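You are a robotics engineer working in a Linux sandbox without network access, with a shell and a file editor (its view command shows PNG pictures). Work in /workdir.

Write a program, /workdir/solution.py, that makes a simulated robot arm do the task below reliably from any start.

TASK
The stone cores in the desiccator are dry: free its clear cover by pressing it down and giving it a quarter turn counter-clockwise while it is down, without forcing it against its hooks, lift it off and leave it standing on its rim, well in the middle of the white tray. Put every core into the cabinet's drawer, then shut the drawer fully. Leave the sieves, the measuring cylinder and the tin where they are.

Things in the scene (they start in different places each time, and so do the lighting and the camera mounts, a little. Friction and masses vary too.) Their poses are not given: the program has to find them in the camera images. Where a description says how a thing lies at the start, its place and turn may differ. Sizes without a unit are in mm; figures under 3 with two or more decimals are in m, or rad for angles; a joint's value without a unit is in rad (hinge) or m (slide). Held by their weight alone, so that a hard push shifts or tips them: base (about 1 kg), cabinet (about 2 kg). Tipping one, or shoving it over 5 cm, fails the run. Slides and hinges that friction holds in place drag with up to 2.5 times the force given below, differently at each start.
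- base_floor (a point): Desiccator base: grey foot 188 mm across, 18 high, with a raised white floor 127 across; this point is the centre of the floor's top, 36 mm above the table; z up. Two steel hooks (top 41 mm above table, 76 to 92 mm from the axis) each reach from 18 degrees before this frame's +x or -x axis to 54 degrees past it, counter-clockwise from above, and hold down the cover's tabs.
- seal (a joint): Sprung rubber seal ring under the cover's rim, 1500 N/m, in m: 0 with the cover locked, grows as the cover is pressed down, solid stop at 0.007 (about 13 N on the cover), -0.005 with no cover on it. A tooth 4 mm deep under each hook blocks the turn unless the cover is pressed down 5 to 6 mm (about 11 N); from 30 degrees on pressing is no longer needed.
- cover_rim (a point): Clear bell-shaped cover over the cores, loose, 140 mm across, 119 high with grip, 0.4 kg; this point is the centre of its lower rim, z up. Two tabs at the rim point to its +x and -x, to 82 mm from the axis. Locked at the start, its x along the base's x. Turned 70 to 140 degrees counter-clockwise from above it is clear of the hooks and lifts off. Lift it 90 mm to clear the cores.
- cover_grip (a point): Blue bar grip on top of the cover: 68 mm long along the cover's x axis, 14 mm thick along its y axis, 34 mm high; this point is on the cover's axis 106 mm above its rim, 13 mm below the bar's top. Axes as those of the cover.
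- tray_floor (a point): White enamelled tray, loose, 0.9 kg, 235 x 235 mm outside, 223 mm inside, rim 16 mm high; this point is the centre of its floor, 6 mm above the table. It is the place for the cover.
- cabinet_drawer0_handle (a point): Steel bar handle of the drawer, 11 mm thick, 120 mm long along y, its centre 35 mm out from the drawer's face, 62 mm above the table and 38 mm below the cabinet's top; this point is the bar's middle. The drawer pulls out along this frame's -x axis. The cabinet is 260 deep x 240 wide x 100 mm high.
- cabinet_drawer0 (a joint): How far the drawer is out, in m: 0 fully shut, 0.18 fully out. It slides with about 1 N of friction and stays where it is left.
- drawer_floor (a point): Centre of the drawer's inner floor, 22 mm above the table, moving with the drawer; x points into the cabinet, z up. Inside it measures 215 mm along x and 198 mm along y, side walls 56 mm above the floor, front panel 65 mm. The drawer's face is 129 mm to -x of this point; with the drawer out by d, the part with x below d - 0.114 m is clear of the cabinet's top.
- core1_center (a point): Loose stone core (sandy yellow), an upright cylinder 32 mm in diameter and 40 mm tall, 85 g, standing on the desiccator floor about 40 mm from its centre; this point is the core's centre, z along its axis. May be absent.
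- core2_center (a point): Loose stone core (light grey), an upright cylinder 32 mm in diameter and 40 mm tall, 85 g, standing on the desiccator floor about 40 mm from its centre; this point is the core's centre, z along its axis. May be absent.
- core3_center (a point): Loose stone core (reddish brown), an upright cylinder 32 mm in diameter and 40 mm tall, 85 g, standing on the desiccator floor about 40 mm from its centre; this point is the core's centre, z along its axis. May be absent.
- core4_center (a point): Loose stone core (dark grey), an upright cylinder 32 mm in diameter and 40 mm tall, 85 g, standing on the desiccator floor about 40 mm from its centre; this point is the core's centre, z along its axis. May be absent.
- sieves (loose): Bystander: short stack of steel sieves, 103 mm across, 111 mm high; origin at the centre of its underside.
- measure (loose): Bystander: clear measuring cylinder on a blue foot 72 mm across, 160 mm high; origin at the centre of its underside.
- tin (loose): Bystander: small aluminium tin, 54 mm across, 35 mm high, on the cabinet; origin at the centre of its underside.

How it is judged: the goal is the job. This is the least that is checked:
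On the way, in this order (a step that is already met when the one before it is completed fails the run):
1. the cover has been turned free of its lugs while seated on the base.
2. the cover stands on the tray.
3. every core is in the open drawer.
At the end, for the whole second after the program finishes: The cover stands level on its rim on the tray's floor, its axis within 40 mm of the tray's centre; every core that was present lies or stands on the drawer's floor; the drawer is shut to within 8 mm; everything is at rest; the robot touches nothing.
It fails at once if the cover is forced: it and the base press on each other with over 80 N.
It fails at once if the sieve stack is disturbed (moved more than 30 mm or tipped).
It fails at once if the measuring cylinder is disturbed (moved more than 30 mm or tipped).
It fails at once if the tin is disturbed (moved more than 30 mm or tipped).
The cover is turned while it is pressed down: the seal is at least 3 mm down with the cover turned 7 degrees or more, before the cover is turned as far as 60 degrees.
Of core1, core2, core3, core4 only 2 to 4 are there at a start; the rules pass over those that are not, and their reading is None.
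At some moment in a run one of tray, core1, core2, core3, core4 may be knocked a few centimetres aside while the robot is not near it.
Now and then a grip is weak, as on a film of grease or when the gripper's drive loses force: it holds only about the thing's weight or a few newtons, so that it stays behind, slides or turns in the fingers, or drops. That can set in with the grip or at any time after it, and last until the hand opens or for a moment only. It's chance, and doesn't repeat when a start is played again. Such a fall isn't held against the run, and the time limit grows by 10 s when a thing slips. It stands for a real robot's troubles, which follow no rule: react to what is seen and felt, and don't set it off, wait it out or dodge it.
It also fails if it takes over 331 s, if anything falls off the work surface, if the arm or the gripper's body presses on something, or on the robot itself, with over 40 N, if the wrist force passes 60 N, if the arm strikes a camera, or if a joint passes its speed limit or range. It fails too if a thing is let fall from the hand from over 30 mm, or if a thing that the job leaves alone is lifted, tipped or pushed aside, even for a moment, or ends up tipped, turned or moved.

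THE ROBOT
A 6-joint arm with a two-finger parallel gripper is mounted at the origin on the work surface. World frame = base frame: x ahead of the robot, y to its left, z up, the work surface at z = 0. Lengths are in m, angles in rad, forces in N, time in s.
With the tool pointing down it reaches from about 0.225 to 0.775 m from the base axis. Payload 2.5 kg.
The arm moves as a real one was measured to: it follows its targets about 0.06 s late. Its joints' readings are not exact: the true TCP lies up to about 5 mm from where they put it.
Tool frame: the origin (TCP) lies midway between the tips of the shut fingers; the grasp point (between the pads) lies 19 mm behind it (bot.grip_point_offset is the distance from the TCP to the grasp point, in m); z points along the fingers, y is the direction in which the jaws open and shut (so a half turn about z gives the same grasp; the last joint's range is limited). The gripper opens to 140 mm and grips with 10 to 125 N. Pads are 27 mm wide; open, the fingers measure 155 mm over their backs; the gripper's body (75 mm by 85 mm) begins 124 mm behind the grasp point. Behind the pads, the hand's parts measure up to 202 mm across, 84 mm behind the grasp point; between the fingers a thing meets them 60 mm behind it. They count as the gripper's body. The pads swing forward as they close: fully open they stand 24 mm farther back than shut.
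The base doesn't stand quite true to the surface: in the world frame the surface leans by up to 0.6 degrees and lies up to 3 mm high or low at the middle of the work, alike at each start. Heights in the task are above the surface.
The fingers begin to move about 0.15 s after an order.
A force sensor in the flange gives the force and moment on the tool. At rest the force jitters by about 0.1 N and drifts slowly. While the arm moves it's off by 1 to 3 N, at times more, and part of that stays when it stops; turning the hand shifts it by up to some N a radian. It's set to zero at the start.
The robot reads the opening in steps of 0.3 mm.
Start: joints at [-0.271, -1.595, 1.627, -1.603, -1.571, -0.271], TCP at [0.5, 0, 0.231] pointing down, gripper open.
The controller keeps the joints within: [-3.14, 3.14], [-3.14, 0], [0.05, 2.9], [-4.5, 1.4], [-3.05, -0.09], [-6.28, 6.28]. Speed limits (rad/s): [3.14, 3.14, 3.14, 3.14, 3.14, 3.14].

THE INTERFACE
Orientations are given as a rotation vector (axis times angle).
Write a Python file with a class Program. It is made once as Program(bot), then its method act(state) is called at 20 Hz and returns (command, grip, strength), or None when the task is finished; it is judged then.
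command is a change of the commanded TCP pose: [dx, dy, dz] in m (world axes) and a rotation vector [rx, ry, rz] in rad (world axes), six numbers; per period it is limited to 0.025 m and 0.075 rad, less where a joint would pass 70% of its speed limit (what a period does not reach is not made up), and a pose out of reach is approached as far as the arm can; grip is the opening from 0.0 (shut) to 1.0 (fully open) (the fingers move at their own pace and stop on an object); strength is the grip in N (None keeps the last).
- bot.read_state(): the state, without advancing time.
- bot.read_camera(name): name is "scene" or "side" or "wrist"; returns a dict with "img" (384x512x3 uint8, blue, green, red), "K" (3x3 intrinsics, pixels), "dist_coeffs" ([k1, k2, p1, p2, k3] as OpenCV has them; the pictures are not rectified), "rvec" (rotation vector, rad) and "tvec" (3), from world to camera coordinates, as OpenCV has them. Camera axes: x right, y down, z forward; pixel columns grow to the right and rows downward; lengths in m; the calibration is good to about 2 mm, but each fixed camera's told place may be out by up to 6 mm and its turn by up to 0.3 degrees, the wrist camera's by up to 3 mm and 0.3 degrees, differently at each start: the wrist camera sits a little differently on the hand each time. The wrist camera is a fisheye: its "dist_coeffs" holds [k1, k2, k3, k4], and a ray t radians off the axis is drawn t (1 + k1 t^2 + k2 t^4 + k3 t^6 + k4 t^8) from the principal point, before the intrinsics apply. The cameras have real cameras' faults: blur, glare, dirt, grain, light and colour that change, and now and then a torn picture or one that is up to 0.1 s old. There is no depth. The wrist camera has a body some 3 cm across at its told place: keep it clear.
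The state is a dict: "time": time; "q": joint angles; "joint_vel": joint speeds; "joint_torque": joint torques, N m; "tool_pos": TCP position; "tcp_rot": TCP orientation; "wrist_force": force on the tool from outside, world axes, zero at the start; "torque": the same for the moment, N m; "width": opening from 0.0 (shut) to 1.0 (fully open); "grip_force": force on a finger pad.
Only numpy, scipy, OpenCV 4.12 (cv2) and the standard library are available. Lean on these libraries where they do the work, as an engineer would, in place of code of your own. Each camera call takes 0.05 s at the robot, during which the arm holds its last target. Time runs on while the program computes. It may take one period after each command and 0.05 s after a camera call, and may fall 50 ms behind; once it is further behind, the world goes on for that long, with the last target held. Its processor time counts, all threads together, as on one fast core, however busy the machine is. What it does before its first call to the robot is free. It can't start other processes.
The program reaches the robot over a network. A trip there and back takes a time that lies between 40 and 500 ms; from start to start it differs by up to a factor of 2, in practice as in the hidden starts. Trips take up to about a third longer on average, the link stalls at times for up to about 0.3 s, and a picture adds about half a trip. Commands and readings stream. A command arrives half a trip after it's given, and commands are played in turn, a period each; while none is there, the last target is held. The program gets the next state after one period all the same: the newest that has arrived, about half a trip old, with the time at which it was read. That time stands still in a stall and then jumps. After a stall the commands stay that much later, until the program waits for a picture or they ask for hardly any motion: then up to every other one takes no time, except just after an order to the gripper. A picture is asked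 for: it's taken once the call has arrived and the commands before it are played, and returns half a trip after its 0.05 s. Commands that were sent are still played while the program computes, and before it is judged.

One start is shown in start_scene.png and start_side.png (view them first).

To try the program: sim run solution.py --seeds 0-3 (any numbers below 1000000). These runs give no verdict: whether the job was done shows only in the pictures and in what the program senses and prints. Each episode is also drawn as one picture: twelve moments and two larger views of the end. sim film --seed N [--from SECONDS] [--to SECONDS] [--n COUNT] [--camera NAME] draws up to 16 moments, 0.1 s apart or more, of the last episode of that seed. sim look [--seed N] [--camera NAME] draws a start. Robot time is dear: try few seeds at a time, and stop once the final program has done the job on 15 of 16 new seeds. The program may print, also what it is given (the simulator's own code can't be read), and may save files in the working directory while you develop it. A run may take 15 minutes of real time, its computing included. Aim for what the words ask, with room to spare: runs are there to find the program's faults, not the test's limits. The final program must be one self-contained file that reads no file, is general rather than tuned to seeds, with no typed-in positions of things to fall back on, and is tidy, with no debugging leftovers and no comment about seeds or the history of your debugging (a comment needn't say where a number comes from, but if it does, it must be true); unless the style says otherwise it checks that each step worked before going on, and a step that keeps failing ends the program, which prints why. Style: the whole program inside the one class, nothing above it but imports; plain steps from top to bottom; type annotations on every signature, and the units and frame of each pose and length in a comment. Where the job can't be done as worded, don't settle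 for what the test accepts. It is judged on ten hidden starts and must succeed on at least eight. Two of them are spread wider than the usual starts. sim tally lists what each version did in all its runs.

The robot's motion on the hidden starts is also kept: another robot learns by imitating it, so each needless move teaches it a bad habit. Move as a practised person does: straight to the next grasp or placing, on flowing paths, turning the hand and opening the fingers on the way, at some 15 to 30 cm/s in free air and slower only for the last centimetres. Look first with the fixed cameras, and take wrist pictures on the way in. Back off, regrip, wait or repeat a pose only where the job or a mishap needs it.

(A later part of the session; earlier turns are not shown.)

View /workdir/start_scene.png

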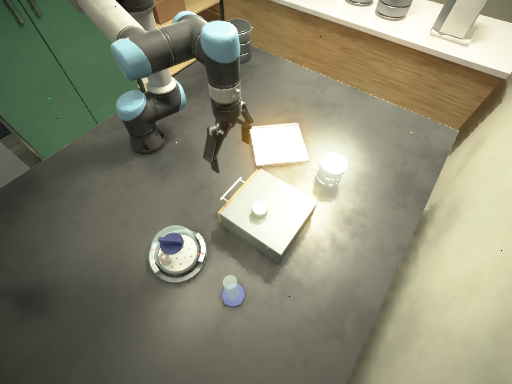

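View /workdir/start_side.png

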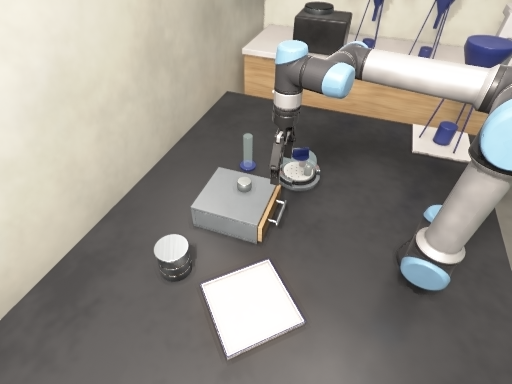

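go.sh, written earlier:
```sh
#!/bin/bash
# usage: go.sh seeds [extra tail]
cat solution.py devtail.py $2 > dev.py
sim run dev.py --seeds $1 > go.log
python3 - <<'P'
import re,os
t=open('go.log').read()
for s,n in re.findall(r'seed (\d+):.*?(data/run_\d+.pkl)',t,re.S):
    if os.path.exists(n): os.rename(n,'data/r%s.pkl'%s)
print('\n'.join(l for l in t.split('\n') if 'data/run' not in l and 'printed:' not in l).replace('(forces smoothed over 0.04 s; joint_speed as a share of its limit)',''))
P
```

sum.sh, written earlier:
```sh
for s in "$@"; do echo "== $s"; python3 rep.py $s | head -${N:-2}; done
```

```bash
cd /workdir && wc -l solution.py && sed -n 1,420p solution.py
```

```bash
cd /workdir && sed -n 421,900p solution.py
```

```bash
cd /workdir && cat devtail.py go.sh rep.py sum.sh t5.py t6.py scatter.py util.py; ls; sim tally
```

```text
709 solution.py
from collections.abc import Generator, Sequence
from typing import Any, NamedTuple

import cv2
import numpy as np
from numpy.lib.stride_tricks import sliding_window_view
from scipy.ndimage import maximum_filter
from scipy.spatial.transform import Rotation


class Program:
    """Unlocks the desiccator, stands its cover on the tray and shuts the cores in the drawer.

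    Unless a comment says otherwise, lengths are in m, angles in rad and forces in N. A pose is
    [x, y, z, yaw] in the world frame; the hand always points down and its yaw is that of the
    tool's x axis. Steps are generators that yield one commanded TCP pose per period.
    """

    Steps = Generator[np.ndarray, None, Any]
    View = dict[str, Any]
    # Layers of (height above the thing's frame, cue, rows of [x, y, direction of the inward normal]).
    Model = list[tuple[float, str, np.ndarray]]

    class Core(NamedTuple):
        pose: np.ndarray  # world pose of the point under its middle; the yaw is that of a lying core's axis
        posture: str  # "upright", "inverted" or "lying"

    PERIOD = 0.05  # s
    SPEED = 0.27  # m/s, in free air
    TURN_RATE = 1.15  # rad/s
    TRIES = 5
    STROKE = 0.14  # m, the gripper's full opening

    # Heights above the work surface, m.
    FLOOR = 0.036  # desiccator's floor
    DISC = 0.114  # blue disc under the grip of the locked cover
    TRAY_FLOOR = 0.006
    DRAWER_FLOOR = 0.022
    HANDLE = 0.062

    DISC_ABOVE_RIM = 0.085  # m, cover frame
    SKEW = np.radians(45)  # of the jaws to the grip bar before they flick it round
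    QUARTER = np.radians(96)  # turn of the cover on its base
    SHUT_HANDLE = -0.0505  # m, x of the shut drawer's handle in the cabinet frame
    PULL = 0.155  # m, how far the drawer is opened
    CORE_RADIUS = 0.016  # m

    # Weights of log blue, green and red that make each cue; the cue "any" takes every colour edge.
    CUES = {"bright": (1 / 3, 1 / 3, 1 / 3), "blue": (1, -0.5, -0.5), "wood": (-1, 0, 1), "red": (-0.5, -0.5, 1)}

    def __init__(self, bot: Any) -> None:
        cv2.setNumThreads(1)
        self.bot = bot
        self.state = bot.read_state()
        self.pose = self._measured_pose()  # commanded TCP pose
        self.opening = self.STROKE  # m, commanded
        self.strength = 20.0  # N
        self.touches: list[np.ndarray] = []  # world points where the work surface was found by touch
        self.steps = self._job()

    def act(self, state: dict[str, Any]) -> tuple[list[float], float, float] | None:
        self.state = state
        try:
            target = next(self.steps)
        except StopIteration:
            return None
        except RuntimeError as reason:
            print(f"Stopped: {reason}")
            return None
        dx, dy, dz, turn = target - self.pose
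        self.pose = target.copy()
        return [dx, dy, dz, 0.0, 0.0, turn], self.opening / self.STROKE, self.strength

    # ------------------------------------------------------------------ the job

    def _job(self) -> Steps:
        self._survey()
        yield from self._cover_to_tray()
        yield from self._open_drawer()
        yield from self._cores_to_drawer()
        yield from self._shut_drawer()
        print("Done.")

    def _survey(self) -> None:
        """Finds everything from the start pose."""
        desiccator = [(self.DISC, "blue", self._circle(0.036, 16)), (self.FLOOR, "bright", self._circle(0.0635, 16)),
                      (0.018, "bright", self._circle(0.094, 16))]
        cabinet = [(0.1, "any", self._box(0.26, 0.24, 6) + [0.13, 0, 0]),
                   (0.087, "wood", self._sides(0.02, 0.235, 6) + [-0.012, 0, 0])]
        middle, span = np.array([0.5, 0.0, 0.0]), (0.36, 0.72)  # m, world: the arm's working area
        for _ in range(self.TRIES):
            views = [self._picture("scene"), self._picture("side")]
            self.base, base_score = self._find(views, desiccator, middle, span, 0.005)
            self.tray, tray_score = self._find(views, self._tray_model(6), middle, span, 0.006, np.radians(np.arange(0, 90, 6)))
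            # The cabinet frame lies on the work surface, under the middle of the top's front edge.
            self.cabinet, cabinet_score = self._find(views, cabinet, middle, span, 0.006, np.radians(np.arange(-60, 61, 4)))
            if min(base_score, tray_score, cabinet_score) > 0.3:
                break
        else:
            raise RuntimeError("the desiccator, the tray or the cabinet is not to be seen")
        self.cover, _ = self._find(views, self._grip_model(5), self.base + [0, 0, self.DISC, 0], 0.009, 0.0015,
                                   np.radians(np.arange(-90, 90, 6)))  # frame on top of the blue disc
        measure, _ = self._find(views, [(0.006, "blue", self._circle(0.036, 16)), (0.16, "bright", self._circle(0.017, 8))],
                                middle + [0.1, 0, 0], span, 0.005)
        sieves, _ = self._find(views, [(0.111, "any", self._circle(0.0515, 24))], middle + [0.1, 0, 0], span, 0.005)
        self.posts = np.array([[*measure[:2], 0.036, 0.16], [*sieves[:2], 0.052, 0.111]])  # tall bystanders: world x, y, radius, height
        self.handle = self._see_handle(self._picture("wrist"))
        self.locked = True

    # ------------------------------------------------------------------ the cover

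    def _cover_to_tray(self) -> Steps:
        for _ in range(self.TRIES):
            if (yield from self._grip_cover()) and (yield from self._carry_cover()):
                return
        raise RuntimeError("the cover could not be brought to the tray")

    def _grip_cover(self) -> Steps:
        """Takes the cover by its grip, unlocking it if need be. Returns whether it is held and free."""
        self.opening = 0.056
        hover = self._facing(self.cover + [0, 0, 0.065, self.SKEW * self.locked], np.clip(self.pose[3], 0.3, np.pi / 2))
        yield from self._move(self._route(hover, 0.18))
        view = yield from self._look()
        cover, score = self._find([view], self._grip_model(12)[:1], self.cover, 0.025, 0.001)
        if score < 0.35:
            yield from self._relocate_cover(self.cover)
            return False
        self.cover, _ = self._find([view], self._grip_model(12), cover, 0.002, 0.0005, np.radians(np.arange(-90, 90, 2)))
        turned = self.QUARTER
        if np.linalg.norm(self.cover[:3] - self.base[:3] - [0, 0, self.DISC]) < 0.02:
            turned = self._see_turn(view, self.cover)
        self.locked = not self._is_free(turned)
        if self.locked:
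            return (yield from self._unlock(turned))
        grasp = self._facing(self.cover + [0, 0, 0.012, 0], self.pose[3])
        yield from self._move([grasp + [0, 0, 0.03, 0], grasp], last_speed=0.1)
        return (yield from self._close(20.0)) > 0.007

    def _unlock(self, turned: float) -> Steps:
        """Presses the cover down and turns it free. Returns whether that worked.

        Under the full press the rubber seal holds the cover harder than the table holds the base,
        so a steady turn only spins the whole desiccator. The fingertips therefore press on the disc
        with the jaws askew to the bar: closing them flicks the tabs past the teeth faster than the
        base can follow. The rest of the turn is made under a light press, which lets the seal slide.
        """
        if turned < np.radians(8):
            self.cover[3] -= turned  # still locked: the hooks show its yaw better than the bar does
            turned = 0.0
        start = self._facing(self.cover + [0, 0, 0.004, self.SKEW], self.pose[3])
        yield from self._move([start + [0, 0, 0.035, 0], start], last_speed=0.12)
        top = yield from self._press()
        if top is None:
            return False
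        swing = 0.003  # m, by which the pads swing forward as they close on the bar
        self.touches = [np.r_[start[:2], top + swing - self.DISC]]
        self.opening, self.strength = 0.0, 60.0
        rest = max(self.QUARTER - turned - np.radians(24), 0.0)  # the flick itself gains the 24 degrees
        ticks = np.arange(int(rest / 0.065) + 10)
        yaws = self.pose[3] + np.minimum(rest, 0.065 * np.clip(ticks - 1, 0, None))
        heights = np.interp(ticks, [1, 4, 6, 9], [self.pose[2], self.pose[2] + 0.002, self.pose[2] + 0.002, top + swing - 0.0016])
        for tick, z, yaw in zip(ticks, heights, yaws):
            give = 1.5e-5 * (self._force() - self.resting_force)[:2] * (tick > 11)  # once the flick is over
            yield np.r_[self.pose[:2] + give, z, yaw]
        for _ in range(3):
            view = yield from self._look()
            self.cover[3] = self.pose[3]
            self.disc_seen = self._disc_ahead(view)
            turned = self._see_turn(view, self.cover)
            if self._width() > 0.018 or turned < np.radians(30):
                break
            if self._is_free(turned):
                self.locked = False
                return True
            yield from self._move([self.pose + [0, 0, 0, self.QUARTER - turned]])
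        self.opening = 0.056
        yield from self._hold(6)
        return False

    def _press(self) -> Steps:
        """Presses the cover some 4 mm down. Returns the TCP's z at first touch, or None if the seal was not felt."""
        stiffness, preload = 1500.0, 3.5  # N/m of the seal; N at which the cover leaves its hooks
        depth, sag = 0.0042, 0.0008  # m; the arm itself gives way by `sag` under the press
        free, tops = [self.state["wrist_force"][2]], []
        lowest = self.pose[2] - 0.022
        for _ in range(80):
            z, push = self.state["tool_pos"][2], self.state["wrist_force"][2] - np.median(free[-6:])
            if push > 2.8:
                tops.append(z + (push - preload) / stiffness)
            else:
                free.append(self.state["wrist_force"][2])
                tops.clear()
            goal = (np.median(tops) if tops else z) - depth - sag
            if push > 25 or goal < lowest:
                return None
            if len(tops) > 5 and abs(goal - self.pose[2]) < 0.0002:
                return np.median(tops)
            yield self.pose + [0, 0, np.clip(goal - self.pose[2], -0.001, 0.0005 if tops else 0.0), 0]
        return None

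    def _carry_cover(self) -> Steps:
        """Lifts the held cover off and stands it on the tray. Returns whether it stands in the middle."""
        self.strength = 20.0
        height = self.TRAY_FLOOR + self.DISC_ABOVE_RIM  # of the disc once the cover stands on the tray
        hover = np.r_[self.tray[:2], height + 0.06, self.cabinet[3] + np.pi / 2]  # turned as the handle will need it
        lift = self.pose + [0, 0, 0.09, 0]
        if (yield from self._move([lift, *self._route(hover, self.DISC + 0.095, 0.1, lift)], least=0.005)):
            view = yield from self._look()
            self._see_tray(view)
            slid = np.clip(3.3 * (self._disc_ahead(view) - self.disc_seen), 0.0, 0.035)  # m, down in the fingers
            above = np.r_[self.tray[:2], height + self._surface(self.tray) + 0.009 + 1.2 * slid, self.pose[3]]
            held = yield from self._move([above + [0, 0, 0.02, 0], above], last_speed=0.08, least=0.005)
            if held and (yield from self._feel(np.array([0, 0, -1.0]), 0.025 + 1.2 * slid, 0.0022)) and self._width() > 0.005:
                if slid < 0.004:
                    self.touches.append(self.pose[:3] - [0, 0, height])
                self.opening = 0.04
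                yield from self._hold(2)
                view = yield from self._look()
                self.cover, score = self._find([view], self._grip_model(12)[:1], np.r_[self.pose[:2], height, 0], 0.03, 0.001)
                self.cover[3] = self.pose[3]
                self._see_tray(view)
                if score > 0.3 and np.linalg.norm(self.cover[:2] - self.tray[:2]) < 0.02:
                    return True
        yield from self._relocate_cover(self._measured_pose())
        return False

    def _relocate_cover(self, near: np.ndarray) -> Steps:
        """Finds the cover, which has left the hand or is not where it was expected, around the pose `near`."""
        self.opening = 0.056
        yield from self._move([np.r_[self.pose[:2], max(self.pose[2], 0.2), self.pose[3]]])
        views = [(yield from self._look()), self._picture("scene"), self._picture("side")]
        found = [self._find(views, self._grip_model(6)[:1], np.r_[near[:2], z], 0.25, 0.003) for z in np.arange(0.085, 0.165, 0.01)]
        cover, _ = max(found, key=self._score)
        found = [self._find(views, self._grip_model(6), cover + [0, 0, dz, 0], 0.009, 0.0015, np.radians(np.arange(-90, 90, 6)))
                 for dz in (-0.004, 0.0, 0.004)]
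        self.cover, score = max(found, key=self._score)
        if score < 0.2:
            raise RuntimeError("the cover is not to be seen standing anywhere near")
        self.handle = None  # a falling cover may have struck it

    # ------------------------------------------------------------------ the drawer

    def _open_drawer(self) -> Steps:
        for _ in range(self.TRIES):
            if self.handle is None:
                yield from self._look_at_drawer()
                continue
            self.opening = 0.036
            grasp = self.handle + [0, 0, self.HANDLE - 0.012 + self._surface(self.handle), np.pi / 2]
            yield from self._move([*self._route(grasp + [0, 0, 0.055, 0], 0.16), grasp], last_speed=0.13)
            if (yield from self._close(12.0)) > 0.005:
                pulled = self._in_cabinet(self.SHUT_HANDLE - self.PULL, 0.0)
                yield from self._move([np.r_[pulled[:2], grasp[2:]]], speed=0.17, least=0.004)
                yield from self._hold(2)
                if 0.005 < self._width() < 0.015:
                    self.handle = pulled
                    self.opening = 0.036
                    yield from self._hold(3)
                    return
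            self.opening = 0.036
            yield from self._hold(5)
            self.handle = None
        raise RuntimeError("the drawer could not be opened")

    def _shut_drawer(self) -> Steps:
        """Pushes the handle home with the edges of the fingers."""
        inward = np.array([np.cos(self.cabinet[3]), np.sin(self.cabinet[3]), 0.0])
        reach = 0.019  # m, from the TCP to the middle of a handle that the pads' edges touch
        for _ in range(self.TRIES):
            if self.handle is not None:
                height = self.HANDLE - 0.01 + self._surface(self.handle)
                start = self.handle + np.r_[-(reach + 0.02) * inward[:2], height, 0]
                home = np.r_[self._in_cabinet(self.SHUT_HANDLE - reach - 0.001, 0.0)[:2], start[2:]]
                yield from self._move([*self._route(start + [0, 0, 0.05, 0], 0.115), start, home], last_speed=0.15)
                yield from self._feel(inward, 0.009, 0.002, 5.5)
            yield from self._look_at_drawer()
            if self.handle is not None and (self.handle - self.cabinet)[:3] @ inward > self.SHUT_HANDLE - 0.004:
                return
        raise RuntimeError("the drawer could not be shut")

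    def _look_at_drawer(self) -> Steps:
        """Rises in front of the cabinet and finds the handle."""
        spot = self._in_cabinet(-0.1, 0.0) + [0, 0, 0.13, 0]
        near = np.linalg.norm(spot[:2] - self.pose[:2]) < 0.06
        yield from self._move([spot] if near else self._route(spot, 0.16))
        self.handle = self._see_handle((yield from self._look()))

    # ------------------------------------------------------------------ the cores

    def _cores_to_drawer(self) -> Steps:
        stored: list[np.ndarray] = []  # world poses of the cores in the drawer
        cores: list[np.ndarray] = []  # and of those still to be fetched
        for _ in range(4 + self.TRIES):
            cores = yield from self._look_at_cores(cores)
            if not cores:
                raise RuntimeError("no core is to be seen")
            core, grasp = self._choose_core(cores)
            yield from self._move([grasp + [0, 0, 0.045, 0], grasp], last_speed=0.12)
            cores = [other for other in cores if other is not core]
            if (yield from self._close(20.0)) > 0.024:
                yield from self._store_core(grasp[2] - core[2], stored)
            if not cores:
                return
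        raise RuntimeError("the cores could not be brought to the drawer")

    def _look_at_cores(self, cores: list[np.ndarray]) -> Steps:
        """Goes over the next core, held back so far that the fingers hide none of the others."""
        self.opening = 0.054
        spot = self._choose_core(cores)[1] if cores else np.r_[self.base[:3], self.cabinet[3]]
        ahead = np.array([np.cos(spot[3]), np.sin(spot[3])])
        back = max((spot[:2] - self.base[:2]) @ ahead + 0.04, 0.0)
        yield from self._move(self._route(np.r_[spot[:2] - back * ahead, 0.13, spot[3]], 0.125))
        view = yield from self._look()
        self.base, _ = self._find([view], [(self.FLOOR, "bright", self._circle(0.0635, 40))], self.base, 0.03, 0.001)
        return self._see_cores(view, self.base + [0, 0, self.FLOOR + self._surface(self.base), 0], 0.06)

    def _choose_core(self, cores: list[np.ndarray]) -> tuple[np.ndarray, np.ndarray]:
        """Returns the core and the TCP pose for it that take the least turning and leave the fingers room."""
        options = []
        for core in cores:
            for turn in np.radians(np.arange(-90, 90, 5)):
                grasp = core + [0, 0, 0.012, 0]
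                grasp[3] = self.cabinet[3] + turn
                room = [0.01]
                for other in cores:
                    if other is not core:
                        x, y = np.abs(self._local(grasp, other[:2]))
                        room.append(np.hypot(max(x - 0.0135, 0), max(y - 0.04, 0)) - self.CORE_RADIUS)
                for post in self.posts:
                    x, y = np.abs(self._local(grasp, post[:2]))
                    room.append(np.hypot(max(x - 0.025, 0), max(y - 0.08, 0)) - post[2])
                options.append(((core, grasp), 1000 * min(room) - abs(turn)))
        return max(options, key=self._score)[0]

    def _store_core(self, grip_height: float, stored: list[np.ndarray]) -> Steps:
        """Sets the held core, gripped `grip_height` above its foot, down in the drawer. Returns whether it did."""
        floor = self._in_cabinet(0.1135 - self.PULL, 0.0)  # middle of the open drawer's floor
        side = np.sign(self._local(self.cabinet, self.pose[:2])[1])
        slots = [self._in_cabinet(0.1135 - self.PULL + x, side * y) for y in (-0.035, 0.035, 0.0) for x in (-0.015, -0.065)]
        slot = self._free_slot(slots, stored)
        look = np.r_[self._in_cabinet(self._local(self.cabinet, slot[:2])[0], side * 0.09)[:2], 0.135, slot[3]]
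        if not (yield from self._move(self._route(look, 0.135), least=0.015)):
            return False
        view = yield from self._look()
        seen = self._see_cores(view, floor + [0, 0, self.DRAWER_FLOOR + self._surface(floor), 0], 0.1)
        slot = self._free_slot(slots, stored + seen).copy()
        slot[2] = self.DRAWER_FLOOR + self._surface(slot) + grip_height + 0.004
        if not (yield from self._move([slot + [0, 0, 0.07, 0], slot + [0, 0, 0.02, 0], slot], last_speed=0.08, least=0.015)):
            return False
        if (yield from self._feel(np.array([0, 0, -1.0]), 0.012, 0.0013)):
            self.touches.append(self.pose[:3] - [0, 0, self.DRAWER_FLOOR + grip_height])
        self.opening = 0.054
        yield from self._hold(3)
        stored.append(slot)
        return True

    @staticmethod
    def _free_slot(slots: list[np.ndarray], cores: list[np.ndarray]) -> np.ndarray:
        """The first slot with room for the fingers, or else the roomiest."""
        room = [min([0.046] + [np.linalg.norm(core[:2] - slot[:2]) for core in cores]) for slot in slots]
        return slots[int(np.argmax(room))]

    # ------------------------------------------------------------------ moving and feeling

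    def _route(self, goal: np.ndarray, height: float, radius: float = 0.03, start: np.ndarray | None = None) -> list[np.ndarray]:
        """Way points that arch up to z = `height` and bend round the cabinet and the tall bystanders by `radius`."""
        start = self.pose if start is None else start
        t = np.linspace(0, 1, 9)[:, None]
        outward = np.array([-np.cos(self.cabinet[3]), -np.sin(self.cabinet[3]), 0, 0])
        for bulge in np.arange(0, 0.25, 0.01):
            points = start + t * (goal - start) + 4 * t * (1 - t) * bulge * outward
            from_box = np.abs(self._local(self.cabinet, points[:, :2]) - [0.13, 0]) - [0.13, 0.12]
            gaps = np.c_[np.linalg.norm(np.maximum(from_box, 0), axis=1),
                         np.linalg.norm(points[:, None, :2] - self.posts[:, :2], axis=2) - self.posts[:, 2] - 0.03]
            if np.all(gaps >= np.minimum(radius, np.minimum(gaps[0], gaps[-1])) - 0.003):
                break
        points[0, 2] = max(start[2], height - 0.02)
        points[1:-1, 2] = np.maximum(points[1:-1, 2], height)
        points[-1, 2] = max(goal[2], height - 0.025)
        return [*points, goal]

    def _move(self, points: Sequence[np.ndarray], speed: float = SPEED, last_speed: float = SPEED, least: float = -1.0) -> Steps:
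        """Flows through the poses; the last leg is capped at `last_speed` (m/s).

        Brakes and returns False if the opening falls below `least`: what was held is gone.
        """
        points = np.array([self.pose, *points])
        legs = np.diff(points, axis=0)
        speeds = np.r_[np.full(len(legs) - 1, speed), min(speed, last_speed)]
        times = np.r_[0, np.cumsum(np.maximum(np.linalg.norm(legs[:, :3], axis=1) / speeds, np.abs(legs[:, 3]) / self.TURN_RATE) + 1e-6)]
        window = np.hanning(11)[1:-1]
        ticks = np.arange(2 - len(window), np.ceil(times[-1] / self.PERIOD) + len(window)) * self.PERIOD
        path = np.array([np.convolve(np.interp(ticks, times, column), window / window.sum(), "valid") for column in points.T]).T
        for target in path:
            if self._width() < least:
                step = target - self.pose
                for share in (0.8, 0.6, 0.4, 0.2):
                    yield self.pose + share * step
                return False
            yield target
        return True

    def _feel(self, direction: np.ndarray, reach: float, lead: float, resistance: float = 3.5) -> Steps:
        """Creeps along the world `direction` for up to `reach` until it meets resistance. Returns whether it did.

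        The command never leads the last reading by more than `lead`, which bounds the force however late the link is.
        """
        start = self.pose[:3] @ direction
        for _ in range(200):
            at = self.state["tool_pos"] @ direction
            if self._force() @ direction < self.resting_force @ direction - resistance:
                yield self.pose + np.r_[direction * (min(at, self.pose[:3] @ direction) - self.pose[:3] @ direction), 0]
                return True
            if at > start + reach:
                break
            yield self.pose + np.r_[direction * np.clip(at + lead - self.pose[:3] @ direction, 0, lead / 4), 0]
        return False

    def _close(self, strength: float) -> Steps:
        """Closes the fingers and returns the opening they stop at."""
```

```text
        self.opening, self.strength = 0.0, strength
        yield from self._hold(4)
        for _ in range(30):
            if self.state["grip_force"] > 0.5 * strength or self._width() < 0.003:
                break
            yield self.pose
        return self._width()

    def _hold(self, periods: int) -> Steps:
        for _ in range(periods):
            yield self.pose

    def _look(self) -> Steps:
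        """Takes a wrist picture at rest, and notes the force that is felt there."""
        yield from self._hold(2)
        view = self._picture("wrist")
        self.resting_force = self._force()
        return view

    def _force(self) -> np.ndarray:
        """World force on the fingertips. Its level part comes from the moment, which is the steadier reading."""
        lever = 0.235  # m, from the sensor to the pads
        moment = self.state["torque"]
        return np.array([-moment[1] / lever, moment[0] / lever, self.state["wrist_force"][2]])

    def _width(self) -> float:
        return self.state["width"] * self.STROKE

    def _measured_pose(self) -> np.ndarray:
        x_axis = Rotation.from_rotvec(self.state["tcp_rot"]).apply([1, 0, 0])
        return np.r_[self.state["tool_pos"], np.arctan2(x_axis[1], x_axis[0])]

    def _surface(self, pose: np.ndarray) -> float:
        """World z of the work surface under `pose`, weighted from the touches so far."""
        if not self.touches:
            return 0.0
        touches = np.array(self.touches)
        weights = 1 / (np.linalg.norm(touches[:, :2] - pose[:2], axis=1) + 0.01) ** 2
        return float(np.average(touches[:, 2], weights=weights))

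    @staticmethod
    def _facing(pose: np.ndarray, yaw: float) -> np.ndarray:
        """The same grasp, given the half turns that bring it nearest to `yaw`."""
        return np.r_[pose[:3], yaw + (pose[3] - yaw + np.pi / 2) % np.pi - np.pi / 2]

    def _in_cabinet(self, x: float, y: float) -> np.ndarray:
        """World pose of the point (x, y) of the cabinet frame."""
        return self.cabinet + np.r_[Rotation.from_euler("z", self.cabinet[3]).apply([x, y, 0]), 0]

    @staticmethod
    def _local(frame: np.ndarray, points: np.ndarray) -> np.ndarray:
        """World x, y `points` in the frame of the pose `frame`."""
        c, s = np.cos(frame[3]), np.sin(frame[3])
        return (points - frame[:2]) @ np.array([[c, -s], [s, c]])

    @staticmethod
    def _is_free(turned: float) -> bool:
        return np.radians(78) <= turned <= np.radians(130)

    @staticmethod
    def _score(found: tuple[Any, float]) -> float:
        return found[1]

    # ------------------------------------------------------------------ seeing the things

    def _see_turn(self, view: View, cover: np.ndarray) -> float:
        """How far the cover is turned on its base, counter-clockwise, from the red marks and the hooks' ends."""
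        marks = np.vstack([self._box(0.008, 0.004, 3) + [x, 0, 0] for x in (-0.084, 0.084)])
        ends = np.array([[r * np.cos(a), r * np.sin(a), a + np.pi / 2]
                         for a in np.radians([-18, 54, 162, 234]) for r in (0.08, 0.084, 0.088)])
        turns = np.radians(np.arange(-20, 160, 1.5))
        base, _ = self._find([view], [(0.041, "red", marks), (0.041, "any", ends)], np.r_[cover[:2], self._surface(cover)],
                             0.004, 0.001, cover[3] - turns)
        self.base = np.r_[base[:2], 0, base[3]]
        return cover[3] - base[3]

    def _disc_ahead(self, view: View) -> float:
        """Where the held cover's disc appears along the tool's x axis; it moves ahead as the cover slides down."""
        disc, _ = self._find([view], self._grip_model(12)[:1], self.pose, 0.014, 0.0005)
        return self._local(self.pose, disc[:2])[0]

    def _see_tray(self, view: View) -> None:
        tray, score = self._find([view], self._tray_model(10), self.tray, 0.1, 0.003, np.radians(np.arange(0, 90, 3)))
        if score > 0.25:
            self.tray = tray

    def _see_handle(self, view: View) -> np.ndarray | None:
        """Refines the cabinet's pose. Returns the handle's, at z = 0, or None if it is not clearly seen."""
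        front = [(0.087, "wood", self._box(0.0155, 0.235, 16)[:32] + [0.0428, 0, 0]),
                 (0.087, "wood", self._box(0.0155, 0.235, 3)[6:] + [0.0428, 0, 0]),
                 (self.HANDLE, "bright", self._sides(0.009, 0.11, 10))]
        level = [0, 0, self._surface(self.cabinet), 0]
        handle, _ = self._find([view], front, self._in_cabinet(-0.13, 0.0) + level, 0.11, 0.003,
                               self.cabinet[3] + np.radians(np.arange(-4, 4.1, 2)))
        handle, score = self._find([view], front, handle, 0.006, 0.0005, handle[3] + np.radians(np.arange(-2, 2.1, 0.25)))
        if score < 0.3:
            return None
        # The top's front edge lies on the drawer's axis, near where it was last seen, and not in front of the shut panel.
        ahead = max(self._local(handle, self.cabinet[:2])[0] - 0.004, -self.SHUT_HANDLE + 0.008)
        inward = np.array([np.cos(handle[3]), np.sin(handle[3]), 0, 0])
        edge = [(0.1, "any", self._sides(0.0, 0.22, 24)[:24])]
        front_edge, _ = self._find([view], edge, handle + ahead * inward, 0.01, 0.001, [handle[3]])
        self.cabinet = (handle + self._local(handle, front_edge[:2])[0] * inward) * [1, 1, 0, 1]
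        return handle * [1, 1, 0, 1]

    def _see_cores(self, view: View, around: np.ndarray, span: float) -> list[Core]:
        """The cores within `span` of the pose `around` that the wrist picture shows ahead of the fingers."""
        step = 0.00125
        ring = [(0.04, "any", quarter) for quarter in np.split(self._circle(self.CORE_RADIUS, 28), 4)]
        dot = [(0.04, "bright", self._circle(0.006, 12))]
        ends = [(0.029, "any", end) for end in np.split(self._sides(0.04, 0.024, 6), 2)]
        sides = [(0.016, "any", side) for side in np.split(self._box(0.036, WID, 6)[12:], 2)]
        yaws = np.radians(np.arange(0, 180, 10))
        points = self._grid(around, span, step)
        support = self._support(points)
        support[self._local(self.pose, points)[..., 0] < 0.0] = np.nan
        found = []
        for height in np.unique(support[~np.isnan(support)]):
            centre = np.r_[around[:2], height + self._surface(around)]
            standing = self._match([view], ring + dot, centre, span, step, [0.0])[:, 0]
            lying = self._match([view], ends + sides, centre, span, step, yaws)
            lying = (1-MW)*lying.mean(axis=0) + MW*lying.min(axis=0)
            for posture, scores in (("upright", (standing[:4].mean(axis=0) + standing[4]) / 2), ("lying", lying.max(axis=0)),
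                                    ("inverted", (1-MW)*standing[:4].mean(axis=0) + MW*standing[:4].min(axis=0) - 0.1)):
                scores = scores * (support == height)
                for i, j in np.argwhere((scores == maximum_filter(scores, 15)) & (scores > THR)):
                    found.append((self.Core(np.r_[points[i, j], centre[2], yaws[lying[:, i, j].argmax()]], posture), scores[i, j]))
        cores = []
        for core, sc in sorted(found, key=self._score, reverse=True):
            if all(np.linalg.norm(core.pose[:2] - other.pose[:2]) > 0.028 for other in cores):
                cores.append(core); SC.append(sc)
        return cores

    def _support(self, points: np.ndarray) -> np.ndarray:
        """Height above the work surface on which a core at the world x, y `points` would rest; NaN where none can."""
        in_cabinet, in_tray = self._local(self.cabinet, points), np.abs(self._local(self.tray, points)).max(axis=-1)
        x, y = in_cabinet[..., 0], np.abs(in_cabinet[..., 1])
        taken = (x > -0.025 - self.PULL) & (x < 0.27) & (y < 0.11 + 0.02 * (x > -0.01))
        taken |= (x > -0.068 - self.PULL) & (x < 0) & (y < 0.07)
        for post in [*self.posts, [*self.cover[:2], 0.07]]:
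            taken |= np.linalg.norm(points - post[:2], axis=-1) < post[2] + 0.02
        return np.select([(x > 0.016 - self.PULL) & (x < 0.0) & (y < 0.088), taken,
                          np.linalg.norm(points - self.base[:2], axis=-1) < 0.098, in_tray < 0.115],
                         [self.DRAWER_FLOOR, np.nan, self.FLOOR, self.TRAY_FLOOR], 0.0)

    def _see_strays(self, views: list[View]) -> list[np.ndarray]:
        """Poses, likeliest first, of core-sized spots on the open table that the start pictures lack."""
        step = 0.004
        points = self._grid(np.array([0.45, 0.0]), (0.36, 0.76), step)
        ratios = []
        for view, start in zip(views, self.start_views):
            now, clear = self._spots(view, points, step)
            ratios.append(np.where(clear, np.maximum(now - self._spots(start, points, step)[0], 0), np.nan))
        ratios = np.ma.masked_invalid(ratios).mean(axis=0).filled(0.0)
        radius = np.linalg.norm(points, axis=-1)
        ratios *= (radius > 0.22) & (radius < 0.8)
        cells = np.argwhere((ratios == maximum_filter(ratios, 11)) & (ratios > STHR))
        return [np.r_[points[i, j], 0, ratios[i,j]] for i, j in cells[np.argsort(-ratios[tuple(cells.T)])]]

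    def _spots(self, view: View, points: np.ndarray, step: float) -> tuple[np.ndarray, np.ndarray]:
        """How far each grid point of a fixed picture stands out as a small spot, and where the table is in clear view."""
        level = 0.02  # m, height of a core's middle
        image, clear = self._top_view(view, np.r_[points[0, 0], level], step, points.shape[:2])
        eye = view["eye"]
        hidden = np.uint8(~clear)
        for solid in view["solids"]:
            shade = eye[:2] + (solid[:, :2] - eye[:2]) * (eye[2] - level) / (eye[2] - solid[:, 2:])
            cv2.fillConvexPoly(hidden, cv2.convexHull(np.int32((shade - points[0, 0])[:, ::-1] / step)), 1)
        weight = np.float32(1 - cv2.dilate(hidden, np.ones((5, 5))))[..., None]
        background = cv2.GaussianBlur(image * weight, (0, 0), 8) / (cv2.GaussianBlur(weight, (0, 0), 8)[..., None] + 1e-6)
        smooth = cv2.GaussianBlur((image - background) * weight, (0, 0), 2.3)
        xx, yy, xy = (cv2.Sobel(smooth, -1, *order, scale=1 / 4) for order in ((2, 0), (0, 2), (1, 1)))
        spots = np.maximum(np.abs(xx + yy) - np.hypot(xx - yy, 2 * xy), 0).mean(axis=2)  # curved both ways, unlike an edge
        clear = weight[..., 0] > 0
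        return spots / (np.percentile(spots[clear], 97) + FLO), clear

    def _solids(self) -> list[np.ndarray]:
        """World points whose convex hulls enclose the arm and the known things."""
        tcp, origin = self.pose, np.zeros(4)
        upper_arm = [self._prism(place, self._circle(0.17, 8), tcp[2] + 0.27, 0.7) for place in (tcp, origin)]
        return [np.vstack(upper_arm), self._prism(tcp, self._circle(0.08, 8), tcp[2], tcp[2] + 0.4),
                self._prism(origin, self._circle(0.2, 8), 0.0, 0.7),
                self._prism(self.cabinet, self._box(0.44, 0.24, 12) + [0.045, 0, 0], 0.0, 0.1),
                self._prism(self._in_cabinet(self.SHUT_HANDLE - self.PULL, 0.0), self._box(0.02, 0.13, 4), 0.05, 0.07),
                self._prism(self.base, self._circle(0.096, 16), 0.0, 0.04),
                self._prism(self.tray, self._box(0.24, 0.24, 12), 0.0, 0.016),
                self._prism(self.cover, self._circle(0.07, 12), 0.0, self.cover[2] + 0.03),
                *[self._prism(np.r_[post[:2], 0, 0], self._circle(post[2] + 0.005, 12), 0.0, post[3]) for post in self.posts]]

    def _prism(self, pose: np.ndarray, outline: np.ndarray, low: float, high: float) -> np.ndarray:
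        """World points of the outline, placed at the x, y and yaw of `pose`, at two heights."""
        xy = pose[:2] + self._local(np.array([0, 0, 0, -pose[3]]), outline[:, :2])
        return np.vstack([np.c_[xy, np.full(len(xy), z)] for z in (low, high)])

    def _grip_model(self, count: int) -> Model:
        """The blue disc and the bar on it, in a frame on top of the disc."""
        return [(0.0, "blue", self._circle(0.035, 3 * count)), (0.032, "any", self._box(0.064, 0.014, count)[2 * count:]),
                (0.028, "blue", self._sides(0.068, 0.012, 3))]

    def _tray_model(self, count: int) -> Model:
        return [(0.012, "bright", self._box(0.228, 0.228, count))]

    # ------------------------------------------------------------------ matching outlines

    @staticmethod
    def _circle(radius: float, count: int) -> np.ndarray:
        angles = np.linspace(0, 2 * np.pi, count, endpoint=False)
        return np.c_[radius * np.cos(angles), radius * np.sin(angles), angles + np.pi]

    @staticmethod
    def _sides(length: float, width: float, count: int) -> np.ndarray:
        """The -x side, then the +x side, of a centred rectangle that is `length` along x and `width` along y."""
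        along = ((np.arange(count) + 0.5) / count - 0.5) * width
        return np.array([[side * length / 2, y, (1 + side) * np.pi / 2] for side in (-1, 1) for y in along])

    def _box(self, length: float, width: float, count: int) -> np.ndarray:
        """A centred rectangle: its two x sides, then its two y sides."""
        y, x, normal = self._sides(width, length, count).T
        return np.vstack([self._sides(length, width, count), np.c_[x, y, np.pi / 2 - normal]])

    def _picture(self, name: str) -> View:
        view = dict(self.bot.read_camera(name))
        self.state = self.bot.read_state()
        view["log"] = np.log(cv2.GaussianBlur(view["img"].astype(np.float32), (0, 0), 0.7) + 15)
        view["eye"] = -Rotation.from_rotvec(view["rvec"]).inv().apply(view["tvec"])  # m, world
        return view

    @staticmethod
    def _grid(centre: np.ndarray, span: float | tuple[float, float], step: float) -> np.ndarray:
        """World x, y of a grid that reaches `span` each way from `centre`; rows run along x and columns along y."""
        rows, columns = np.round(np.broadcast_to(span, 2) / step).astype(int)
        return centre[:2] + np.moveaxis(np.mgrid[-rows:rows + 1, -columns:columns + 1], 0, -1) * step

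    @staticmethod
    def _top_view(view: View, corner: np.ndarray, step: float, size: Sequence[int]) -> tuple[np.ndarray, np.ndarray]:
        """The log picture on a level grid that starts at the world point `corner`, and which cells it covers."""
        rotation = Rotation.from_rotvec(view["rvec"]).as_matrix()
        to_camera = np.c_[rotation[:, 1] * step, rotation[:, 0] * step, rotation @ corner + view["tvec"]]
        lens = cv2.fisheye if len(view["dist_coeffs"]) == 4 else cv2
        u, v = lens.initUndistortRectifyMap(view["K"], view["dist_coeffs"], np.eye(3), np.linalg.inv(to_camera),
                                            (int(size[1]), int(size[0])), cv2.CV_32FC1)
        rows, columns = view["log"].shape[:2]
        return (cv2.remap(view["log"], u, v, cv2.INTER_LINEAR, borderMode=cv2.BORDER_REPLICATE),
                (u > 1) & (u < columns - 2) & (v > 1) & (v < rows - 2))

    def _edges(self, view: View, cue: str, corner: np.ndarray, step: float, size: np.ndarray) -> np.ndarray:
        """Contrast-normalised edge vectors of the top view.

        For the cue "any" their angles are doubled, so that an edge counts alike whichever side is the brighter.
        """
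        image, covered = self._top_view(view, corner, step, size)
        if cue != "any":
            image = cv2.transform(image, np.float32([self.CUES[cue]]))
        gx, gy = cv2.Sobel(image, -1, 0, 1, scale=1 / 8), cv2.Sobel(image, -1, 1, 0, scale=1 / 8)
        if cue == "any":
            mean = np.float32([self.CUES["bright"]])
            gx, gy = cv2.transform(gx * gx - gy * gy, mean), cv2.transform(2 * gx * gy, mean)
            root = np.sqrt(cv2.magnitude(gx, gy)) + 1e-6
            gx, gy = gx / root, gy / root
        distance = np.linalg.norm(corner + np.r_[size * step / 2, 0] - view["eye"])
        pixel = max(distance / view["K"][0, 0] / step, 1.0)  # in grid cells
        contrast = 1.5 * np.sqrt(cv2.GaussianBlur(gx * gx + gy * gy, (0, 0), RAD * pixel)) + FLOOR / pixel
        return np.stack([gx, gy]) * covered / contrast

    def _match(self, views: list[View], model: Model, centre: np.ndarray, span: float | tuple[float, float],
               step: float, yaws: Sequence[float]) -> np.ndarray:
        """Scores, up to about 1, of each layer at each yaw and each x, y within `span` of the world point `centre`."""
        half = np.round(np.broadcast_to(span, 2) / step).astype(int)
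        scores = np.zeros((len(model), len(yaws), *(2 * half + 1)), np.float32)
        for layer, (height, cue, outline) in zip(scores, model):
            margin = int(np.hypot(outline[:, 0], outline[:, 1]).max() / step) + 2
            corner = np.r_[centre[:2] - (half + margin) * step, centre[2] + height]
            edges = sum(self._edges(view, cue, corner, step, 2 * (half + margin) + 1) for view in views)
            shifted = sliding_window_view(edges.astype(np.float32), layer.shape[1:], axis=(1, 2))
            for k, yaw in enumerate(yaws):
                rows, columns = np.round(self._local(np.array([0, 0, 0, -yaw]), outline[:, :2]).T / step).astype(int) + margin
                normals = (outline[:, 2] + yaw) * (2 if cue == "any" else 1)
                layer[k] = np.einsum("cn,cnij->ij", np.float32([np.cos(normals), np.sin(normals)]), shifted[:, rows, columns])
            layer /= len(views) * len(outline)
        return scores

    def _find(self, views: list[View], model: Model, centre: np.ndarray, span: float | tuple[float, float],
              step: float, yaws: Sequence[float] = (0.0,)) -> tuple[np.ndarray, float]:
        """The world pose at which the model matches best, at the height of `centre`, and its score."""
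        weights = np.float32([len(outline) for _, _, outline in model])
        scores = np.tensordot(weights / weights.sum(), self._match(views, model, centre, span, step, yaws), 1)
        k, *cell = np.unravel_index(scores.argmax(), scores.shape)
        offset = (np.array(cell) - np.array(scores.shape[1:]) // 2) * step
        return np.r_[centre[:2] + offset, centre[2], yaws[k]], float(scores.max())
```

```text

import pickle, time, sys, os
_P = Program
class Program(_P):
    def __init__(s, bot):
        s.log=[]; s.pics=[]; s.finds=[]; s.ev=[]; s.name='data/run_%d.pkl'%time.time_ns(); s.last=None
        print(s.name)
        super().__init__(bot)
    def tag(s):
        g=s.steps; n=[]
        while g is not None and hasattr(g,'gi_code'):
            n.append(g.gi_code.co_name.strip('_')); g=g.gi_yieldfrom
        return '/'.join(n[1:])
    def save(s):
        pickle.dump(dict(log=s.log,pics=s.pics,finds=s.finds,touches=s.touches,ev=s.ev),open(s.name,'wb'))
    def act(s, st):
        try: r=super().act(st)
        except Exception:
            s.save(); raise
        s.log.append((s.tag(),s.pose.copy(),s.opening,st))
        if r is not None: r=s.hook(r,st)
        if r is None or np.linalg.norm(st['wrist_force'])>35 or len(s.log)%200==0: s.save()
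        return r
    def hook(s,r,st): return r
    def _picture(s,n):
        v=super()._picture(n); s.pics.append((n,sys._getframe(2 if sys._getframe(1).f_code.co_name=='_look' else 1).f_code.co_name,{k:x for k,x in v.items() if k!='log'},s.pose.copy(),s.state)); return v
    def _find(s,views,model,*a,**k):
        r=super()._find(views,model,*a,**k); s.finds.append((len(s.pics)-1,sys._getframe(1).f_code.co_name,model,r[0].copy(),r[1])); return r
    def _see_turn(s,*a):
        r=super()._see_turn(*a); s.ev.append((s.state['time'],'turn %.0f'%np.degrees(r))); return r
    def _see_cores(s,*a):
        r=super()._see_cores(*a); s.ev.append((s.state['time'],'cores %d'%len(r)))
        for c in r: s.finds.append((len(s.pics)-1,'core',[(.04,'any',s._circle(.016,24))] if np.isnan(c[3]) or c[3]==0 else [(.016,'any',s._box(.04,.032,6))],np.nan_to_num(c),1))
        return r
    def _see_handle(s,*a):
        r=super()._see_handle(*a); s.ev.append((s.state['time'],'out %s'%(None if r is None else '%.1f'%(1e3*(s.SHUT_HANDLE-s._local(s.cabinet,r[:2])[0]))))); return r
#!/bin/bash
# usage: go.sh seeds [extra tail]
cat solution.py devtail.py $2 > dev.py
sim run dev.py --seeds $1 > go.log
python3 - <<'P'
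import re,os
t=open('go.log').read()
for s,n in re.findall(r'seed (\d+):.*?(data/run_\d+.pkl)',t,re.S):
    if os.path.exists(n): os.rename(n,'data/r%s.pkl'%s)
print('\n'.join(l for l in t.split('\n') if 'data/run' not in l and 'printed:' not in l).replace('(forces smoothed over 0.04 s; joint_speed as a share of its limit)',''))
P
import sys,pickle,numpy as np,cv2,itertools
from util import proj
np.set_printoptions(precision=1,suppress=True,linewidth=220)
d=pickle.load(open('data/r%s.pkl'%sys.argv[1],'rb')); mode=sys.argv[2] if len(sys.argv)>2 else ''
print('EV',' | '.join('%.1f %s'%e for e in d['ev'])); print('touch',[tuple((t*1e3).round(1).tolist()) for t in d['touches']])
print('scores',' '.join('%s:%.2f'%(f[1][1:],f[4]) for f in d['finds'] if f[1]!='core'))
if 't' in mode:
  for tag,g in itertools.groupby(d['log'],lambda r:r[0]):
    g=list(g); F=np.array([r[3]['wrist_force'] for r in g]); M=np.array([r[3]['torque'] for r in g])
    print('%5.2f %3d %-58s'%(g[0][3]['time'],len(g),tag),g[-1][1][:3]*1e3,'%4.0f Fz %.1f..%.1f lat %.1f w %.1f'%(np.degrees(g[-1][1][3]),F[:,2].min(),F[:,2].max(),np.hypot(M[:,0],M[:,1]).max()/.235,g[-1][3]['width']*140))
if len(sys.argv)>4:
  for tag,t,g,s in d['log']:
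    if float(sys.argv[3])<=s['time']<=float(sys.argv[4]): print(tag[-22:],'%.2f'%s['time'],t[:3]*1e3,'%.0f'%np.degrees(t[3]),s['tool_pos']*1e3,s['wrist_force'],s['torque']*10,'%.1f %.1f'%(s['width']*140,s['grip_force']))
ims=[]
for k,(n,who,v,pose,st) in enumerate(d['pics']):
    im=v['img'].copy()
    for kk,name,model,p,sc in d['finds']:
        if kk!=k: continue
        c,s=np.cos(p[3]),np.sin(p[3])
        for z,cue,o in model:
            for u in proj(v,np.c_[o[:,:2]@np.array([[c,s],[-s,c]])+p[:2],np.full(len(o),z+p[2])]):
                if np.abs(u).max()<2000: cv2.circle(im,tuple(int(round(t)) for t in u),1,(0,255,0) if name=='core' else (0,0,255),-1)
    cv2.putText(im,'%d %.1f %s'%(k,st['time'],who),(3,375),0,.5,(0,255,255)); ims.append(im)
while len(ims)%4: ims.append(ims[0]*0)
cv2.imwrite('pics/z.png',np.vstack([np.hstack(ims[i:i+4]) for i in range(0,len(ims),4)]))
for s in "$@"; do echo "== $s"; python3 rep.py $s | head -${N:-2}; done
from util import *; import glob,sys,time,solution
from solution import Program
solution.SC=[]; solution.BUSY=float(sys.argv[1]); solution.THR=.3; solution.STHR=1.5; solution.FLO=.0005
class B:
    def read_state(s): return dict(tool_pos=np.zeros(3),tcp_rot=[np.pi,0,0])
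    def read_camera(s,n): return s.q.pop(0)
def setup(d):
    b=B(); P=Program(b); b.q=[p[2] for p in d['pics'][:3]]; P.pose=d['pics'][0][3]; P._survey()
    b.q=[p[2] for p in d['pics'][:2]]; P.start_views=[P._picture('') for _ in range(2)]
    for v in P.start_views: v['solids']=P._solids()
    P.touches=d['touches']
    for f in d['finds']:
        if f[1]=='_look_at_cores': P.base=f[3]
        if f[1]=='_carry_cover': P.cover=f[3]
        if f[1]=='_see_tray': P.tray=f[3]
    def pic(p): b.q=[p[2]]; P.pose=p[3]; return P._picture('')
    return P,pic
if __name__=='__main__':
  ims=[]
  for f in ['sc/r%d.pkl'%i for i in (11,21,27,3,6)]+sorted(glob.glob('keep/r*.pkl')):
    d=pickle.load(open(f,'rb')); P,pic=setup(d); print(f,'out %.1f'%(1e3*(P.SHUT_HANDLE-P._local(P.cabinet,P.handle[:2])[0])),end=' ')
    J=[p for p in d['pics'] if p[1]=='_job']
    for p in d['pics']:
        if p[1]=='_look_at_drawer':
            c=P.cabinet; h=P._see_handle(pic(p)); print('end',None if h is None else '%.1f %s'%(1e3*(P.SHUT_HANDLE-P._local(P.cabinet,h[:2])[0]),((P.cabinet-c)*[1e3,1e3,0,57]).round(1)),end=' '); break
    print()
    if J:
        vs=[pic(p) for p in J[1:3]]
        for v in vs: v['solids']=P._solids()
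        print('  strays',[(round(c[0],2),round(c[1],2),round(c[3],1)) for c in np.array(P._see_strays(vs)).tolist()])
    for p in d['pics']:
        if p[1] in('_look_at_cores','_store_core') or (p[1]=='_job' and p[0]=='wrist' and p[3][2]<.2):
            v=pic(p); solution.SC.clear(); c=P.base if p[1]=='_look_at_cores' else P._in_cabinet(-.07,0) if p[1]=='_store_core' else p[3]+[.06,0,0,0]
            t=time.process_time(); cs=P._see_cores(v,c,.125); t=time.process_time()-t
            print('  ',p[1][:6],' '.join('%s%.2f'%(c.posture[0],s) for c,s in zip(cs,solution.SC)),'%.0fms'%(t*1e3))
            im=v['img'].copy()
            for c,s in zip(cs,solution.SC):
                u=proj(v,c.pose[:3]+[0,0,.016 if c.posture=='lying' else .04]).astype(int); cv2.circle(im,tuple(u.tolist()),2,(0,0,255),-1); cv2.putText(im,'%s%.0f'%(c.posture[0],s*100),tuple((u+[8,-8]).tolist()),0,.5,(0,255,0))
            if J: ims.append(im[:260,56:456])
  while len(ims)%5: ims.append(ims[0]*0)
  cv2.imwrite('pics/z.png',np.vstack([np.hstack(ims[i:i+5]) for i in range(0,len(ims),5)]))
import sys; sys.argv+=['4']
from t5 import *
from multiprocessing import Pool
S=solution; S.WID=.031; S.MW=.5; S.RAD=2; S.FLOOR=.015; S.THR=.15
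files=['sc/r%d.pkl'%i for i in (11,21,27,3,6)]+['sd/r%d.pkl'%i for i in (2,22,28)]+sorted(glob.glob('keep/r*.pkl'))
data=[]
for f in files:
    d=pickle.load(open(f,'rb')); P,pic=setup(d)
    for k,p in enumerate(d['pics']):
        if p[1] in('_look_at_cores',) or (p[1]=='_job' and p[0]=='wrist' and p[3][2]<.2):
            data.append((f,k,P,pic(p),p[3],P.base if p[1]=='_look_at_cores' else p[3]+[.07,0,0,0]))
def run(e):
    f,k,P,v,pose,c=e; P.pose=pose; S.SC.clear(); cs=P._see_cores(v,c,.11); return list(zip(cs,S.SC))
if __name__=='__main__':
  ims=[]
  for e in data:
    r=run(e); v=e[3]; im=v['img'].copy()
    print(len(ims),e[0],e[1],' '.join('%s%.2f'%(c.posture[0],s) for c,s in r[:6]))
    for c,s in r:
        if s<.28: continue
        p=c.pose[:3]+[0,0,.016 if c.posture=='lying' else .04]
        u=proj(v,p).astype(int); cv2.circle(im,tuple(u.tolist()),2,(0,0,255),-1); cv2.putText(im,'%s%.0f'%(c.posture[0],s*100),tuple((u+[8,-8]).tolist()),0,.5,(0,255,0))
        if c.posture=='lying': a=np.array([np.cos(c.pose[3]),np.sin(c.pose[3]),0])*.02; cv2.line(im,*[tuple(proj(v,p+q).astype(int).tolist()) for q in (a,-a)],(0,0,255))
    cv2.putText(im,str(len(ims)),(120,20),0,.6,(0,255,255)); ims.append(im[:230,116:396])
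  while len(ims)%7: ims.append(ims[0]*0)
  cv2.imwrite('pics/z.png',np.vstack([np.hstack(ims[i:i+7]) for i in range(0,len(ims),7)]))
SC=[];BUSY=4;THR=.55;STHR=3;FLO=.0005
_Q=Program
class Program(_Q):
    def _see_cores(s,*a): return [c.pose for c in _P._see_cores(s,*a)]
    def _job(s):
        s._survey()
        yield from s._cover_to_tray()
        yield from s._open_drawer()
        rng=np.random.default_rng(int(abs(s.base[1])*1e4))
        cores=yield from s._look_at_cores([])
        sg=np.sign(s.base[1]); b=s.base.copy()
        spots=[b[:2]+[-.17,sg*.1], b[:2]+[-.16,-sg*.06], b[:2]+[0.0,sg*.17], b[:2]+[-.02,0.0]]
        if len(cores)<4: spots[len(cores)-1]=b[:2]+[-.04,0.0]
        used=[]
        for k in range(len(cores)):
            core,grasp=s._choose_core(cores); cores=[c for c in cores if c is not core]
            s.opening=.054
            yield from s._move([np.r_[s.pose[:2],.12,s.pose[3]],grasp+[0,0,.06,0],grasp]); yield from s._close(20)
            p=spots[k]; used.append(p)
            yield from s._move([s.pose+[0,0,.07,0],np.r_[p,.125,rng.uniform(-1,1)],np.r_[p,.04+.036*(len(cores)==0),s.pose[3]]])
            s.tilt=[.07]*12; yield from s._hold(14); s.opening=.054; yield from s._hold(6); s.tilt=[-.07]*12
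            yield from s._move([s.pose+[0,0,.07,0]],speed=.12)
        yield from s._move([np.r_[s.pose[:2],.14,s.pose[3]],s._in_cabinet(-.08,0)+[0,0,.14,0]]); yield from s._look(); s._picture('scene'); s._picture('side')
        yield from s._move([np.r_[b[0]-.09,b[1],.15,0]]); yield from s._look()
        for p in used[:-1]:
            yield from s._move([np.r_[p-[.06,0],.13,0]]); yield from s._look()
    tilt=[]
    def hook(s,r,st):
        if s.tilt:
            a=s.tilt.pop(); r[0][3]=-np.sin(s.pose[3])*a*-1; r[0][4]=np.cos(s.pose[3])*a*-1
        return r
import pickle,cv2,numpy as np
from scipy.spatial.transform import Rotation as R
def load(i): return pickle.load(open('data/start_%d.pkl'%i,'rb'))
def proj(c,P):
    P=np.asarray(P,float); sh=P.shape[:-1]; P=P.reshape(-1,1,3)
    if len(c['dist_coeffs'])==4: uv=cv2.fisheye.projectPoints(P,c['rvec'],c['tvec'],c['K'],c['dist_coeffs'])[0]
    else: uv=cv2.projectPoints(P,c['rvec'],c['tvec'],c['K'],c['dist_coeffs'])[0]
    return uv.reshape(*sh,2)
def ortho(c,z,xr=(0.1,1.0),yr=(-.65,.65),res=.0025):
    xs=np.arange(xr[1],xr[0],-res); ys=np.arange(yr[1],yr[0],-res)
    X,Y=np.meshgrid(xs,ys,indexing='ij')
    uv=proj(c,np.stack([X,Y,X*0+z],-1)).astype(np.float32)
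    return cv2.remap(c['img'],uv,None,cv2.INTER_CUBIC)
def campos(c):
    return -R.from_rotvec(c['rvec']).inv().apply(c['tvec'])
cap.log
cap.py
data
dev.py
devtail.py
ed.py
ex.py
ex2.py
ex3.py
go.log
go.sh
keep
mk.py
old
pics
rep.py
s2.py
sc
scatter.py
scv.py
sd
show.py
solution.py
start_scene.png
start_side.png
sum.sh
t1.py
t2.py
t3.py
t4.py
t5.py
t6.py
util.py
vis.py
versions 1-4: 35 runs
version 5, ex.py: 1 runs, on seeds 1; peak wrist force 17 N, highest fall 0 mm, largest shift of a thing to be left alone 0 mm
version 6, ex2.py: 2 runs, on seeds 1-2; peak wrist force 11 N, highest fall 0 mm, largest shift of a thing to be left alone 0 mm
version 7, ex2.py: 1 runs, on seeds 2; peak wrist force 13 N, highest fall 0 mm, largest shift of a thing to be left alone 0 mm
version 8, ex2.py: 6 runs, on seeds 3-8; peak wrist force 11 N, highest fall 0 mm, largest shift of a thing to be left alone 0 mm
version 9, ex3.py: 2 runs, on seeds 1-2; peak wrist force 18 N, highest fall 1 mm, largest shift of a thing to be left alone 0 mm
version 10, ex3.py: 2 runs, on seeds 1-2; peak wrist force 13 N, highest fall 0 mm, largest shift of a thing to be left alone 0 mm
version 11, ex3.py: 2 runs, on seeds 1-2; peak wrist force 12 N, highest fall 0 mm, largest shift of a thing to be left alone 0 mm
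version 12, ex3.py: 2 runs, on seeds 1-2; peak wrist force 11 N, highest fall 0 mm, largest shift of a thing to be left alone 0 mm
version 13, dev.py: 2 runs, on seeds 1-2; peak wrist force 18 N, highest fall 0 mm, largest shift of a thing to be left alone 1 mm
version 14, dev.py: 6 runs, on seeds 3-8; peak wrist force 28 N, highest fall 6 mm, largest shift of a thing to be left alone 1 mm
version 15, dev.py: 6 runs, on seeds 3,6,11,14,21,27; peak wrist force 28 N, highest fall 91 mm, largest shift of a thing to be left alone 1 mm
version 16, dev.py: 4 runs, on seeds 0,2,22,28; peak wrist force 61 N, highest fall 16 mm, largest shift of a thing to be left alone 0 mm
The program as it stands hasn't run.
```

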